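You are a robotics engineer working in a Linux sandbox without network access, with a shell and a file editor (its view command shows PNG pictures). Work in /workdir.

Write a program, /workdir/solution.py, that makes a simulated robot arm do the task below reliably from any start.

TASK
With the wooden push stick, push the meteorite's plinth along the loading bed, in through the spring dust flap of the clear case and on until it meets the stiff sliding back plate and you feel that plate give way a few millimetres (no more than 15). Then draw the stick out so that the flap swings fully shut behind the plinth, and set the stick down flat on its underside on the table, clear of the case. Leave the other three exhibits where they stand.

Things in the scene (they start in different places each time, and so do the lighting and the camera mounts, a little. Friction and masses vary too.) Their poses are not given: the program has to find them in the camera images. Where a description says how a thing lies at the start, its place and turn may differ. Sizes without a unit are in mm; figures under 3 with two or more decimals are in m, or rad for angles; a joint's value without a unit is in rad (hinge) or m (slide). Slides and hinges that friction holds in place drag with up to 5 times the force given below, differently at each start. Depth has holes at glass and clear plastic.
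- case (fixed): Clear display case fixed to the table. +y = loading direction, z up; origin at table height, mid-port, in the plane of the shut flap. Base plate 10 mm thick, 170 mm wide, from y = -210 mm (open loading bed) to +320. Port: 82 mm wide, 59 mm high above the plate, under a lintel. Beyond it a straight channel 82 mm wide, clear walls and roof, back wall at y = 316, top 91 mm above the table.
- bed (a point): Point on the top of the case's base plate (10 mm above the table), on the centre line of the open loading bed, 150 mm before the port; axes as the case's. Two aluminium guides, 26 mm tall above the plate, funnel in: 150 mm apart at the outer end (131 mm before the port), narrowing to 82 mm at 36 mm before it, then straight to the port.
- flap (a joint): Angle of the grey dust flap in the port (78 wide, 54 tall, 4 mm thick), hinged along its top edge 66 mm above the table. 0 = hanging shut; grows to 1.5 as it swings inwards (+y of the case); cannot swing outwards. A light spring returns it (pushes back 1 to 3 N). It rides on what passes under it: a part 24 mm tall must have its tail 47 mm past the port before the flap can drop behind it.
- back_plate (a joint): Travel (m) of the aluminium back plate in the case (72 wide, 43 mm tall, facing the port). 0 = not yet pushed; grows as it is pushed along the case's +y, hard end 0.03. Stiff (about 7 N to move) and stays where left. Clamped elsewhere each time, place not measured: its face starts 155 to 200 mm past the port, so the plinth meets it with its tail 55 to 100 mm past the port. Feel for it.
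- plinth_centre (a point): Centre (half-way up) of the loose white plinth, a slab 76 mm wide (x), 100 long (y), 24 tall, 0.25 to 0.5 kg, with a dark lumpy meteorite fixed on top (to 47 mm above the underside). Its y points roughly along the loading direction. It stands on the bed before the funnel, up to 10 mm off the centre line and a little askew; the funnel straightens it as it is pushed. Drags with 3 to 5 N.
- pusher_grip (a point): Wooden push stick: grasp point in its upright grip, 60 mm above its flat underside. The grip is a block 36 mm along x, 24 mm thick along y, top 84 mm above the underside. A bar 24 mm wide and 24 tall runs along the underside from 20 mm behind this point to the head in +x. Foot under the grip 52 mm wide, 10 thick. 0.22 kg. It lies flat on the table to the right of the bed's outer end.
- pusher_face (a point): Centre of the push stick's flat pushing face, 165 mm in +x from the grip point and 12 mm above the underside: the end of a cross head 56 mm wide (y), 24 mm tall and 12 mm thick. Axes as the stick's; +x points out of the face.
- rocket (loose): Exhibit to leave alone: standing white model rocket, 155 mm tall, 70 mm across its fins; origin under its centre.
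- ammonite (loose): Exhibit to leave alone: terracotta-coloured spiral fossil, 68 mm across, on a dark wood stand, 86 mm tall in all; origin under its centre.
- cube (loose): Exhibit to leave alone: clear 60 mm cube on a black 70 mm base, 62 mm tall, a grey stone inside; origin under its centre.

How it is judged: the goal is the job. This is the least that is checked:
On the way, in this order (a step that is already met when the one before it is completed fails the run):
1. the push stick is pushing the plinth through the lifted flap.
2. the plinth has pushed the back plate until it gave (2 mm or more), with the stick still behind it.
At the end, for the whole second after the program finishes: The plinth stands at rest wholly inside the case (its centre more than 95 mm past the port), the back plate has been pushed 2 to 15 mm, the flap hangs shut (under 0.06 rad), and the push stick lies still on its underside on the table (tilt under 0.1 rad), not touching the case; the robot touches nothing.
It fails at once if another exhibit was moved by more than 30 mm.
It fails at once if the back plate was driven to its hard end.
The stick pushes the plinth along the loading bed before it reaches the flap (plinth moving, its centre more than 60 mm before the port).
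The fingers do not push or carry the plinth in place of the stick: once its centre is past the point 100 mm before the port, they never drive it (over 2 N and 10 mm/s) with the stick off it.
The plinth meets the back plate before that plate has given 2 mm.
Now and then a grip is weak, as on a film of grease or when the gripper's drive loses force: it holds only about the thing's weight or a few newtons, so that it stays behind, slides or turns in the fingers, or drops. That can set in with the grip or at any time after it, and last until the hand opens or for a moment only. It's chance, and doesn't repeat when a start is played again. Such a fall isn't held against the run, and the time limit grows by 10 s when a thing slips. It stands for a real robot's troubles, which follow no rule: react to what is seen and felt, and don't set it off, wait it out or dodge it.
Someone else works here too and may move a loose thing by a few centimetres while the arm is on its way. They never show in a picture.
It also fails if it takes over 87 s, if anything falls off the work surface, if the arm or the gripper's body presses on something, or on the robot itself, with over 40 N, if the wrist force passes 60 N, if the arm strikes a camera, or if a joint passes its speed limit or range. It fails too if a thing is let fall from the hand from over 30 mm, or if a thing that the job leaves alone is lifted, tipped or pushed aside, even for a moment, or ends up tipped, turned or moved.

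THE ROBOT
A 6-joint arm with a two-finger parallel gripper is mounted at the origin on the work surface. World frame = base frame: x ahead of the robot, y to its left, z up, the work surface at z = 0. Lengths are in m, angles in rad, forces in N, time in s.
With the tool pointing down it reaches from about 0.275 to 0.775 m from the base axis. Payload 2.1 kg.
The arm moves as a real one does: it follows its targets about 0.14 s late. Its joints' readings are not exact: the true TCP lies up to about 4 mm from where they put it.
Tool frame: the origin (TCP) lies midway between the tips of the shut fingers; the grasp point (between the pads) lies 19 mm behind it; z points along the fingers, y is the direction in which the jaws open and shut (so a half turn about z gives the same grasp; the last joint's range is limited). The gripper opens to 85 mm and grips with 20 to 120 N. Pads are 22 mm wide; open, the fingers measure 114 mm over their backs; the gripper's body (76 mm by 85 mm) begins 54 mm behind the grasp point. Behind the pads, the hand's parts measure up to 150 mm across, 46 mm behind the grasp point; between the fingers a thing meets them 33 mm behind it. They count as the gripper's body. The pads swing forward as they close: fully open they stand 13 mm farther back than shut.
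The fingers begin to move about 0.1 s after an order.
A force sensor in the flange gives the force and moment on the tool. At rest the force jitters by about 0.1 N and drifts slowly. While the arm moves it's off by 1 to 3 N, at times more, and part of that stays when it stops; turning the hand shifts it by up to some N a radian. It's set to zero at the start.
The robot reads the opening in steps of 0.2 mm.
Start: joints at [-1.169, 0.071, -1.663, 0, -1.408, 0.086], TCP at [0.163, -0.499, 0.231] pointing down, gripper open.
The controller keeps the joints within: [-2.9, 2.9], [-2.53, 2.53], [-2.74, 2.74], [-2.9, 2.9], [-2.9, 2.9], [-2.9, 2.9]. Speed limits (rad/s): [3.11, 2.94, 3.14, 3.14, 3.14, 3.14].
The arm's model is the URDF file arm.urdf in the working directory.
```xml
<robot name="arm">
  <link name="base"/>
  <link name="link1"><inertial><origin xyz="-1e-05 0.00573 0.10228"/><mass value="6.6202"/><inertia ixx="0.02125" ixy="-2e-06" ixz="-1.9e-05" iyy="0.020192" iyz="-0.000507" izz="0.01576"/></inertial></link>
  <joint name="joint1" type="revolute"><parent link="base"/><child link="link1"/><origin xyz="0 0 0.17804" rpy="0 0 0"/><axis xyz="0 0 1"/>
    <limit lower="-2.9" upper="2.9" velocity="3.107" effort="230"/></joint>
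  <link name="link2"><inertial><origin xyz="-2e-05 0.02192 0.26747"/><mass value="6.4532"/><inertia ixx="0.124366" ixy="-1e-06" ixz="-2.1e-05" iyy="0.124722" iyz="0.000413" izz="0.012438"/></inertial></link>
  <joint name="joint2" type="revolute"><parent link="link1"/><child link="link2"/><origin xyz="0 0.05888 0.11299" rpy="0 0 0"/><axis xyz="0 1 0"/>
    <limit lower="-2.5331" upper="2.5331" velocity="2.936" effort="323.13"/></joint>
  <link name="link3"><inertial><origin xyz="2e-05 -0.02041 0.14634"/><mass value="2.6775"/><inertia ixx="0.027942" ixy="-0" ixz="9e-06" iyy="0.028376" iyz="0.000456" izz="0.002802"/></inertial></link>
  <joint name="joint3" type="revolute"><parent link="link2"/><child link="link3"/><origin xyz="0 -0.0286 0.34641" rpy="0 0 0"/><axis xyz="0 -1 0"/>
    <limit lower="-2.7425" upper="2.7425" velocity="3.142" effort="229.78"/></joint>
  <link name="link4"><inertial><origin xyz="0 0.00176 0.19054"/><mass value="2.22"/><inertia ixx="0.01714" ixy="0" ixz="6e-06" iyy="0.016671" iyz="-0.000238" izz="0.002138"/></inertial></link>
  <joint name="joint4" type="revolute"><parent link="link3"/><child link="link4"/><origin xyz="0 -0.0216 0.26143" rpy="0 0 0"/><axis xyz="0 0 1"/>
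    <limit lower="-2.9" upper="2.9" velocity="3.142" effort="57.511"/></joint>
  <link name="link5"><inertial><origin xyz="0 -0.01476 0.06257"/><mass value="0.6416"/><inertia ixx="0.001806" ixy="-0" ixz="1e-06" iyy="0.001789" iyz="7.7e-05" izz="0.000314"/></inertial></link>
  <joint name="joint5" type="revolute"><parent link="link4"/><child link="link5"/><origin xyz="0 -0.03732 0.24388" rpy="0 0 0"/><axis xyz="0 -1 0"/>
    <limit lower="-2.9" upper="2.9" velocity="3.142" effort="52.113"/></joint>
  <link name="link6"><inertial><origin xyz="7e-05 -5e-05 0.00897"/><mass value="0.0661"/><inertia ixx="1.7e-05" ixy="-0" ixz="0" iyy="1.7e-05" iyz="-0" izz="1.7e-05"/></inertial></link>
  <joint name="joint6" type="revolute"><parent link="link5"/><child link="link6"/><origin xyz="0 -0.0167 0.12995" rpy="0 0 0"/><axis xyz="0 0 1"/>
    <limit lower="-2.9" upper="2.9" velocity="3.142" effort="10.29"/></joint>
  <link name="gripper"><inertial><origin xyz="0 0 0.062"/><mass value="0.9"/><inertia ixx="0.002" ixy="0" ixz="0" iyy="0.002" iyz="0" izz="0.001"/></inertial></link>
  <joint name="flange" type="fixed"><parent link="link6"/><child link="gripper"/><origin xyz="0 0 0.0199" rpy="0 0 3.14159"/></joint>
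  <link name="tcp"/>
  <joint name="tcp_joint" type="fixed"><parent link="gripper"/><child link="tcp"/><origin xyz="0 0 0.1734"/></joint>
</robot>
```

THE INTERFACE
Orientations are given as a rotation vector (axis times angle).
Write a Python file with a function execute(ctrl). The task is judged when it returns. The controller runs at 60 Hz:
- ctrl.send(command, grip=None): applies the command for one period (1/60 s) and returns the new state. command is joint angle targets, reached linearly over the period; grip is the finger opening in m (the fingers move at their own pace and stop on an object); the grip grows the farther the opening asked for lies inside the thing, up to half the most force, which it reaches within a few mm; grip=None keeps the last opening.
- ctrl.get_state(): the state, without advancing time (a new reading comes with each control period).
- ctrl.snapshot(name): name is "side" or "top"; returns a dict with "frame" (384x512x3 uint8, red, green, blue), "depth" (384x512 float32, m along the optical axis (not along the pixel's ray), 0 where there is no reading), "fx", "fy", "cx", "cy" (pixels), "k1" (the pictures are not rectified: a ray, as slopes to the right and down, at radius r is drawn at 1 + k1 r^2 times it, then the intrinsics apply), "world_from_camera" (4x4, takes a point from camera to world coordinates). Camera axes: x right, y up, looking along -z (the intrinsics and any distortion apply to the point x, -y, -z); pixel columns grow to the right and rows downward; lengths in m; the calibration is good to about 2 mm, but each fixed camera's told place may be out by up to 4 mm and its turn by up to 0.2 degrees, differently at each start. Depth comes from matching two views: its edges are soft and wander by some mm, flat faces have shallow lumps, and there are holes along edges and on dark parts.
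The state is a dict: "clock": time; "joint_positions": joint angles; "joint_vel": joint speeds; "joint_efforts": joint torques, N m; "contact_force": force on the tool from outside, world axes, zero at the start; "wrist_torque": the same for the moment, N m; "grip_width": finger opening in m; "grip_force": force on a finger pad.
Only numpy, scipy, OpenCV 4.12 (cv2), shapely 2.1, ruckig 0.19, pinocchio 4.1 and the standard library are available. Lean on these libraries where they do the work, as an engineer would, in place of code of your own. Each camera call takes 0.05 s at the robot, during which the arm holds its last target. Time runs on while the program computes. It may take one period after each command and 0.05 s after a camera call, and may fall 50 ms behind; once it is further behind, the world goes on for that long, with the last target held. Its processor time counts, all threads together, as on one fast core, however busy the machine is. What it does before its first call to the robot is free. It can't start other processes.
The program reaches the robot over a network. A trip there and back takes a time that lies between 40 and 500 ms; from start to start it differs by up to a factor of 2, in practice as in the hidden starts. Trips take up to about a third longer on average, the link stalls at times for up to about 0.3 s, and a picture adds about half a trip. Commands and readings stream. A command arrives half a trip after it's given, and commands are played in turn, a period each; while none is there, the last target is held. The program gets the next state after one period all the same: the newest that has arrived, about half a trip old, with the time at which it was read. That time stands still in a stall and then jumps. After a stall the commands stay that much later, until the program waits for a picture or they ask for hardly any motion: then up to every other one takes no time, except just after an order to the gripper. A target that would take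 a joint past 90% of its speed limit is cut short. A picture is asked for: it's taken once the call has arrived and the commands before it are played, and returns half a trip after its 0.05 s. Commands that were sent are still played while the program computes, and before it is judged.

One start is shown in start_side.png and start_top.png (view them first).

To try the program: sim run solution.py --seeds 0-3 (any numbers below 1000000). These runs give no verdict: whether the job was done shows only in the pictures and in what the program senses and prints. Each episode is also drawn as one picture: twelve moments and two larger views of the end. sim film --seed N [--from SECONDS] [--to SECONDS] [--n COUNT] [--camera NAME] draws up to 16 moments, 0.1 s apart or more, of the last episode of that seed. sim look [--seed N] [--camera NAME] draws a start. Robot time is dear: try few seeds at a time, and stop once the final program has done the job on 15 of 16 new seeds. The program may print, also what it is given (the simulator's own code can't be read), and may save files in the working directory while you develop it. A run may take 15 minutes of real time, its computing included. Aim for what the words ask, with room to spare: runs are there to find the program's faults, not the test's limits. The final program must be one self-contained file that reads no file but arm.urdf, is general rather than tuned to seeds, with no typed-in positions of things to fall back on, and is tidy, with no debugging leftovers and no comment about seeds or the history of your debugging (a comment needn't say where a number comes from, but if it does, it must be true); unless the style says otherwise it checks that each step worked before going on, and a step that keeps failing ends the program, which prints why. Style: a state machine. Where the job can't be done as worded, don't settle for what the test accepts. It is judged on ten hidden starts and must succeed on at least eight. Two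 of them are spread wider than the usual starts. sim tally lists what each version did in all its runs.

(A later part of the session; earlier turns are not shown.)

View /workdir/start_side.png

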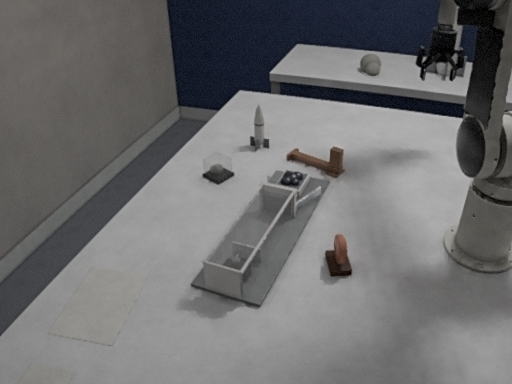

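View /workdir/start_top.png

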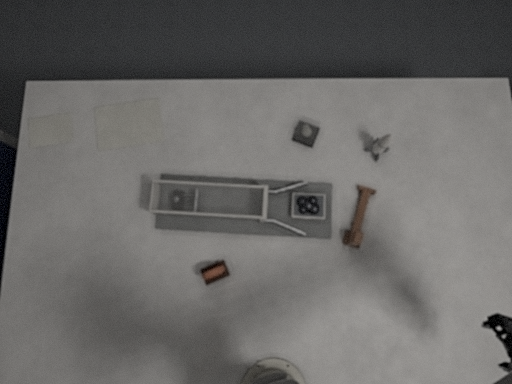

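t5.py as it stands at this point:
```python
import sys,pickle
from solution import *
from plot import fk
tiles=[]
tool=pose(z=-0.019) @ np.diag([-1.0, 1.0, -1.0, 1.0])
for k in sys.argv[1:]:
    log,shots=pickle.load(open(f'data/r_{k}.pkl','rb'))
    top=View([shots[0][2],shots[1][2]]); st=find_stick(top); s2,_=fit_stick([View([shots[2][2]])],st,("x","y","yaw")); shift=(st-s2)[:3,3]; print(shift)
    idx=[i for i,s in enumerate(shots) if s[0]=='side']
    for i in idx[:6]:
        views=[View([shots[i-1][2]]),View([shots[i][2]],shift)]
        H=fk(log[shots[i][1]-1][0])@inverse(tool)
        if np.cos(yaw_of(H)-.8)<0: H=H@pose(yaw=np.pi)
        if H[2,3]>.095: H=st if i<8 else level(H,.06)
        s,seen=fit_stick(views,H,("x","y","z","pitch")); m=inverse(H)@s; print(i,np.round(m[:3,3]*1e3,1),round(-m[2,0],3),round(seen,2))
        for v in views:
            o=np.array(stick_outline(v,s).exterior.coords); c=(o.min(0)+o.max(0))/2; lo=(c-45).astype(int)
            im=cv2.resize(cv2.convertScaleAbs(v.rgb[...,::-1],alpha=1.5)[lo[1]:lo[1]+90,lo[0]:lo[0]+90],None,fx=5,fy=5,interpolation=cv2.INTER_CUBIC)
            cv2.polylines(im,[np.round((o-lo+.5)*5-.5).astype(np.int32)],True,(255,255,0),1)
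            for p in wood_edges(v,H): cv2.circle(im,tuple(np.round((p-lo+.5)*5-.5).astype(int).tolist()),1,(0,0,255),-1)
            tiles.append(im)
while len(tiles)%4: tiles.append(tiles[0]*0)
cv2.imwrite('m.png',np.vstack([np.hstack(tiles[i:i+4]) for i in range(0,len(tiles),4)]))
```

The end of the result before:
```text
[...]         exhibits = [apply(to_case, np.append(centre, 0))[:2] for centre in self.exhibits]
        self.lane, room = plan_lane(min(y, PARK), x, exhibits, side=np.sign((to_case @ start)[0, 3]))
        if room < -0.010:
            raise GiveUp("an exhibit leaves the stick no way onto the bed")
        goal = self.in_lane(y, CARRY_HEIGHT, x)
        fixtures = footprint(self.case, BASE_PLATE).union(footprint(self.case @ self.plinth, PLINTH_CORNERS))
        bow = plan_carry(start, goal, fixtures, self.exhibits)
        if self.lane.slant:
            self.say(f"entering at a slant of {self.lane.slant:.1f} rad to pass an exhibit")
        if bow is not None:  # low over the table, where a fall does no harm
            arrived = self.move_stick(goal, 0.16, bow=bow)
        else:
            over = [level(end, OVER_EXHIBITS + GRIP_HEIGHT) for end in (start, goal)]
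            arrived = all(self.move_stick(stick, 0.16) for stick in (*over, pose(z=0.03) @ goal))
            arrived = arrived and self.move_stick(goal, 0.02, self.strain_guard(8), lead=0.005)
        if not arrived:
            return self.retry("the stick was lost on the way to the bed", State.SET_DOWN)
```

```bash
cd /workdir; sim run solution.py --seeds 100-107 | grep -vE "s  (SURVEY|REACH|INSPECT|GRASP|LIFT|CARRY|PUSH|FEEL|WITHDRAW|SET_DOWN)$|printed:"
```

```text
seed 100: ran (44.78 s, 0.24 s of it while the program computed)
  peaks (forces smoothed over 0.04 s; joint_speed as a share of its limit): {'wrist_N': 21.7, 'joint_speed': 0.27}
     32.2 s  felt the back plate give under 13 N
     42.5 s  done: plinth in the case, back plate pushed 6.8 mm, stick on the table
seed 101: ran (45.1 s, 0.22 s of it while the program computed)
  peaks (forces smoothed over 0.04 s; joint_speed as a share of its limit): {'wrist_N': 13.38, 'joint_speed': 0.29}
     32.8 s  felt the back plate give under 10 N
     42.9 s  done: plinth in the case, back plate pushed 7.8 mm, stick on the table
seed 102: ran (46.42 s, 0.22 s of it while the program computed)
  peaks (forces smoothed over 0.04 s; joint_speed as a share of its limit): {'wrist_N': 16.33, 'joint_speed': 0.33}; upsets: ['pusher was moved 26 mm at 2.4 s']
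     34.0 s  felt the back plate give under 13 N
     44.1 s  done: plinth in the case, back plate pushed 6.8 mm, stick on the table
seed 103: ran (44.49 s, 0.24 s of it while the program computed)
  peaks (forces smoothed over 0.04 s; joint_speed as a share of its limit): {'wrist_N': 14.53, 'joint_speed': 0.29}; upsets: ['pusher was moved 18 mm at 2.6 s']
     33.0 s  felt the back plate give under 13 N
     42.4 s  done: plinth in the case, back plate pushed 6.3 mm, stick on the table
seed 104: ran (42.98 s, 0.23 s of it while the program computed)
  peaks (forces smoothed over 0.04 s; joint_speed as a share of its limit): {'wrist_N': 20.87, 'joint_speed': 0.26}
     31.5 s  felt the back plate give under 9 N
     41.0 s  done: plinth in the case, back plate pushed 6.3 mm, stick on the table
seed 105: ran (44.43 s, 0.33 s of it while the program computed)
  peaks (forces smoothed over 0.04 s; joint_speed as a share of its limit): {'wrist_N': 21.21, 'joint_speed': 0.26}; upsets: ['pusher was moved 29 mm at 2.7 s']
     32.7 s  felt the back plate give under 13 N
     42.2 s  done: plinth in the case, back plate pushed 7.0 mm, stick on the table
seed 106: ran (41.78 s, 0.19 s of it while the program computed)
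  peaks (forces smoothed over 0.04 s; joint_speed as a share of its limit): {'wrist_N': 17.83, 'joint_speed': 0.27}
     30.3 s  felt the back plate give under 13 N
     39.8 s  done: plinth in the case, back plate pushed 6.5 mm, stick on the table
seed 107: ran (45.73 s, 0.25 s of it while the program computed)
  peaks (forces smoothed over 0.04 s; joint_speed as a share of its limit): {'wrist_N': 20.63, 'joint_speed': 0.41}
     30.1 s  felt the back plate give under 13 N
     40.0 s  the stick is not seen under the hand
     43.6 s  done: plinth in the case, back plate pushed 6.8 mm, stick on the table
seed 100 drawn, picture: /workdir/pics/film_35_100.png
seed 101 drawn, picture: /workdir/pics/film_35_101.png
seed 102 drawn, picture: /workdir/pics/film_35_102.png
seed 103 drawn, picture: /workdir/pics/film_35_103.png
seed 104 drawn, picture: /workdir/pics/film_35_104.png
seed 105 drawn, picture: /workdir/pics/film_35_105.png
seed 106 drawn, picture: /workdir/pics/film_35_106.png
seed 107 drawn, picture: /workdir/pics/film_35_107.png
8 run
```

```bash
cd /workdir; cat > ends.py <<'E'
import sys,glob,cv2,numpy as np
rows=[]
for s in sys.argv[1:]:
    im=cv2.imread(sorted(glob.glob(f'pics/film_*_{s}.png'))[-1]); st=cv2.resize(im[:225,:300],(600,450),interpolation=cv2.INTER_CUBIC)
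    r=np.hstack([st[90:400,150:450],im[675+90:675+400,750:1050],im[675+70:675+380,110:510]]); r=cv2.convertScaleAbs(r,alpha=1.3); cv2.putText(r,s,(4,20),0,.7,(0,255,255),2); rows.append(r)
cv2.imwrite('m.png',np.vstack([np.hstack(rows[i:i+2]) for i in range(0,len(rows),2)]))
E
python3 ends.py 100 101 102 103 104 105 106 107
```

View /workdir/m.png

View /workdir/pics/film_35_107.png

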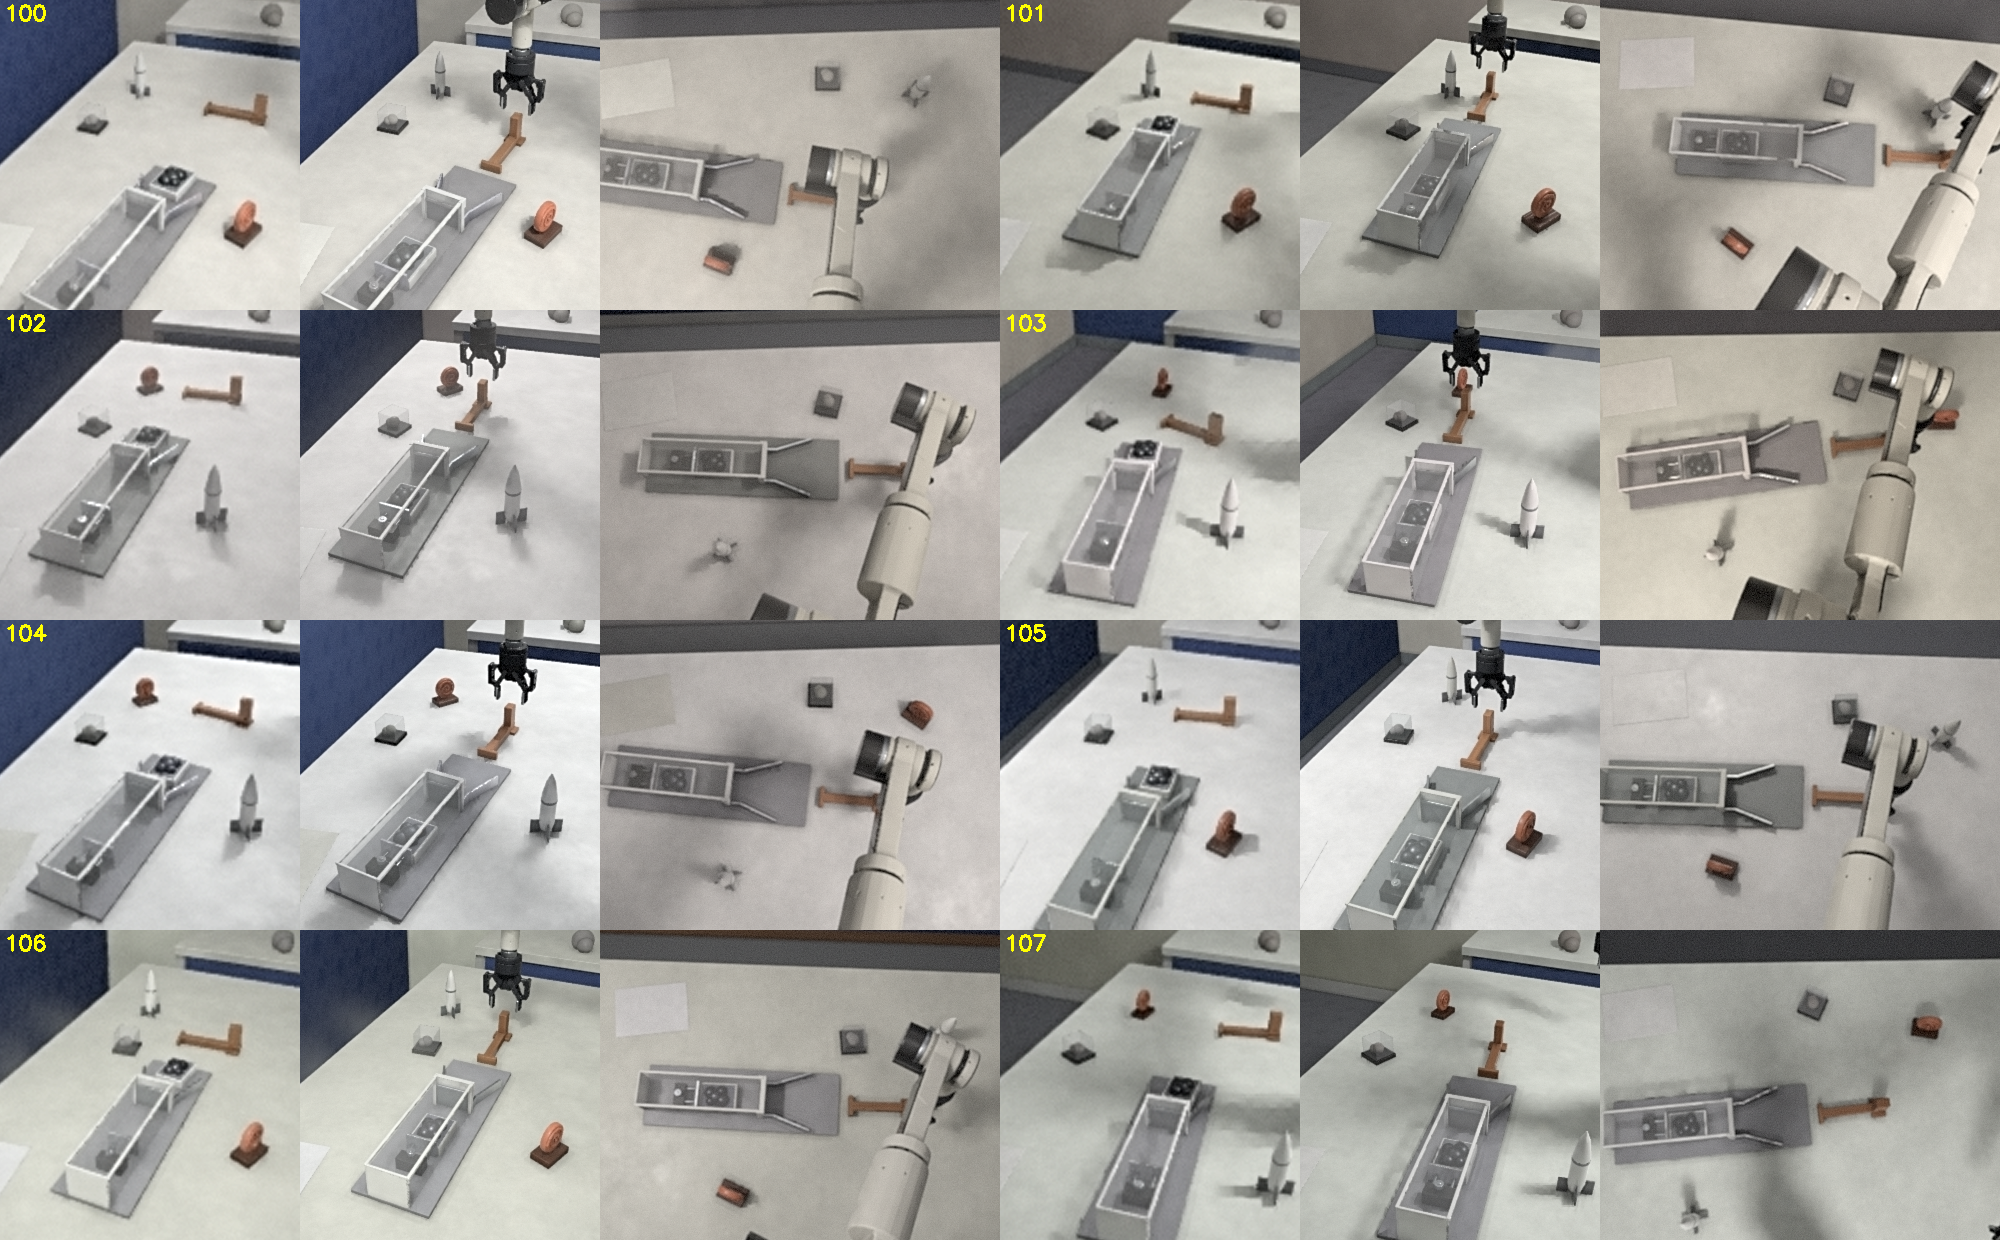

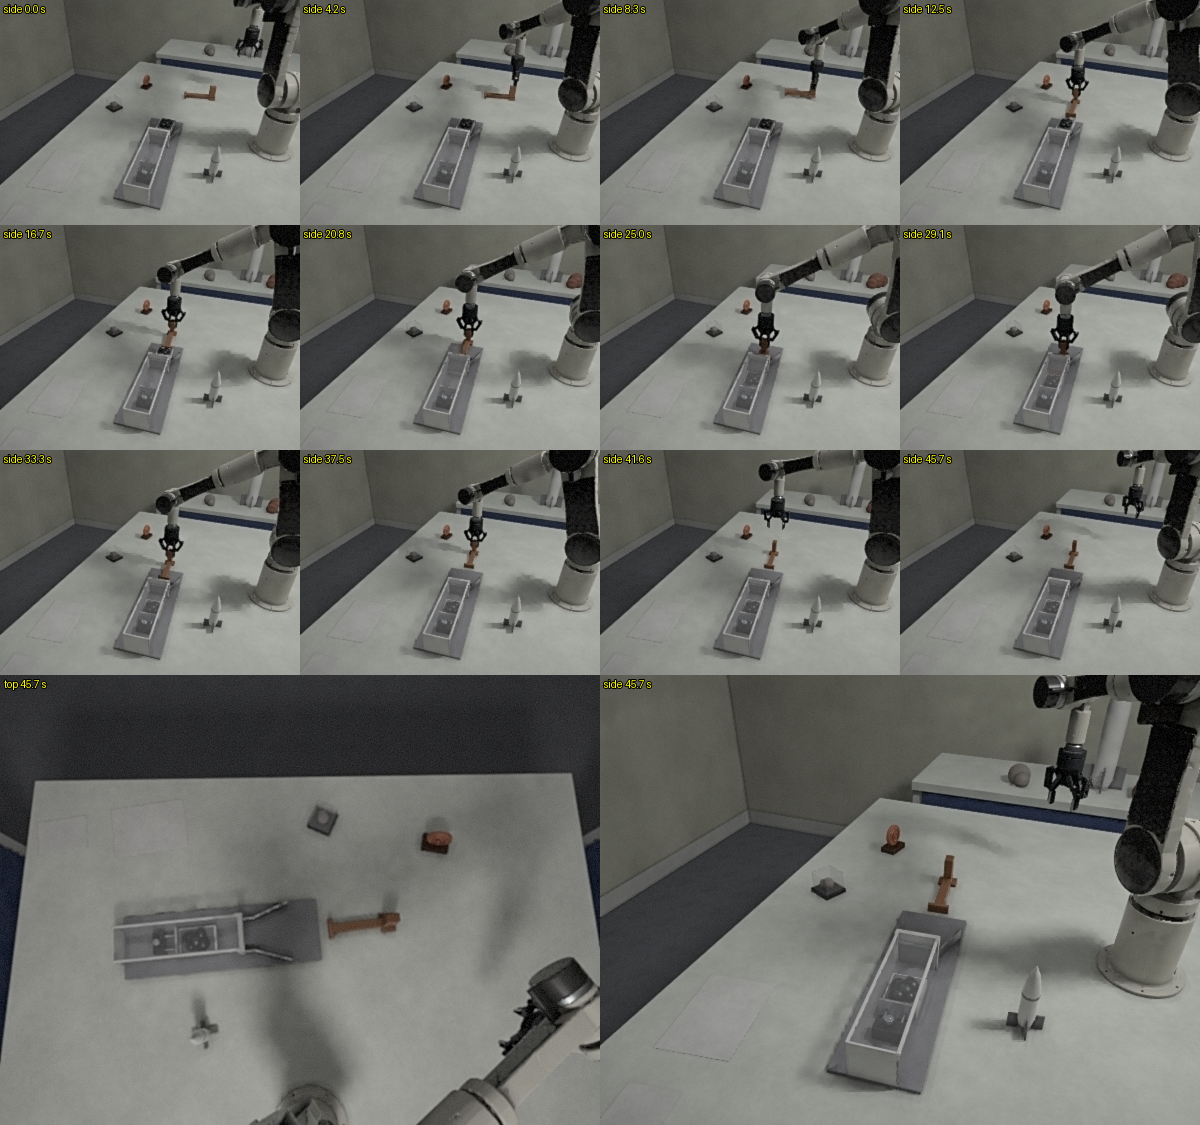

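```bash
cd /workdir; cat dbg_solution.py rec.py > dev.py; sim run dev.py --seeds 107 | grep -v "DBG bar" | tee log.txt; python3 t5.py $(grep rec log.txt | awk '{print $2}')
```

View /workdir/m.png

```text
seed 107: ran (51.27 s, 0.19 s of it while the program computed)
  peaks (forces smoothed over 0.04 s; joint_speed as a share of its limit): {'wrist_N': 20.59, 'joint_speed': 0.41}
  printed:
      0.0 s  SURVEY
      0.2 s  DBG plate 0.1585 exh [[0.81, -0.058], [0.729, -0.369], [0.226, 0.259]]
      0.2 s  REACH
      3.6 s  INSPECT
      3.8 s  DBG inspect 0.81 moved 0.6 plinth [  -7.16985923 -137.6151855 ]
      3.8 s  GRASP
      6.6 s  DBG hold seen 0.70 ahead 0.6 aside -2.4 droop -0.0
      6.6 s  LIFT
      7.9 s  DBG hold seen 0.46 ahead -4.1 aside -0.0 droop 18.5
      7.9 s  the stick slipped as it was lifted
      7.9 s  SET_DOWN
     13.0 s  INSPECT
     13.2 s  DBG inspect 0.82 moved 20.0 plinth [  -7.16985923 -137.6151855 ]
     13.2 s  GRASP
     15.8 s  DBG hold seen 0.68 ahead 0.3 aside -0.7 droop -0.0
     15.8 s  LIFT
     17.2 s  DBG hold seen 0.64 ahead 0.1 aside 0.0 droop 3.0
     17.2 s  CARRY
     17.2 s  DBG bow [0. 0. 0.] Lane(slant=0.0, straight=-0.13) room 44 exh [[0.314, -0.257], [0.202, -0.562], [-0.241, 0.108]]
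     20.3 s  DBG hold seen 0.59 ahead -0.9 aside 0.5 droop 1.0
     20.3 s  PUSH
     34.0 s  FEEL
     39.5 s  DBG feel given 5.3 met -0.2 rise 12.8
     39.5 s  WITHDRAW
     44.4 s  SET_DOWN
     48.8 s  INSPECT
     49.1 s  DBG inspect 0.67 moved 15.0 plinth [  0.  108.5]
     49.1 s  done: plinth in the case, back plate pushed 7.5 mm, stick on the table
    rec 309076
seed 107 drawn, picture: /workdir/pics/film_36_107.png
1 run
[-0.00049973 -0.00503023  0.        ]
2 [-0.1  0.1  0. ] -0.003 0.92
4 [-0.2 -0.7 -0.8] -0.008 0.81
6 [ 0.2 -3.2  1.4] 0.004 0.7
8 [ 0.  -7.9 -9.6] 0.069 0.59
10 [-0.9 -3.6 -0.7] -0.008 0.81
12 [-0.3 -3.9  1. ] -0.002 0.67
```

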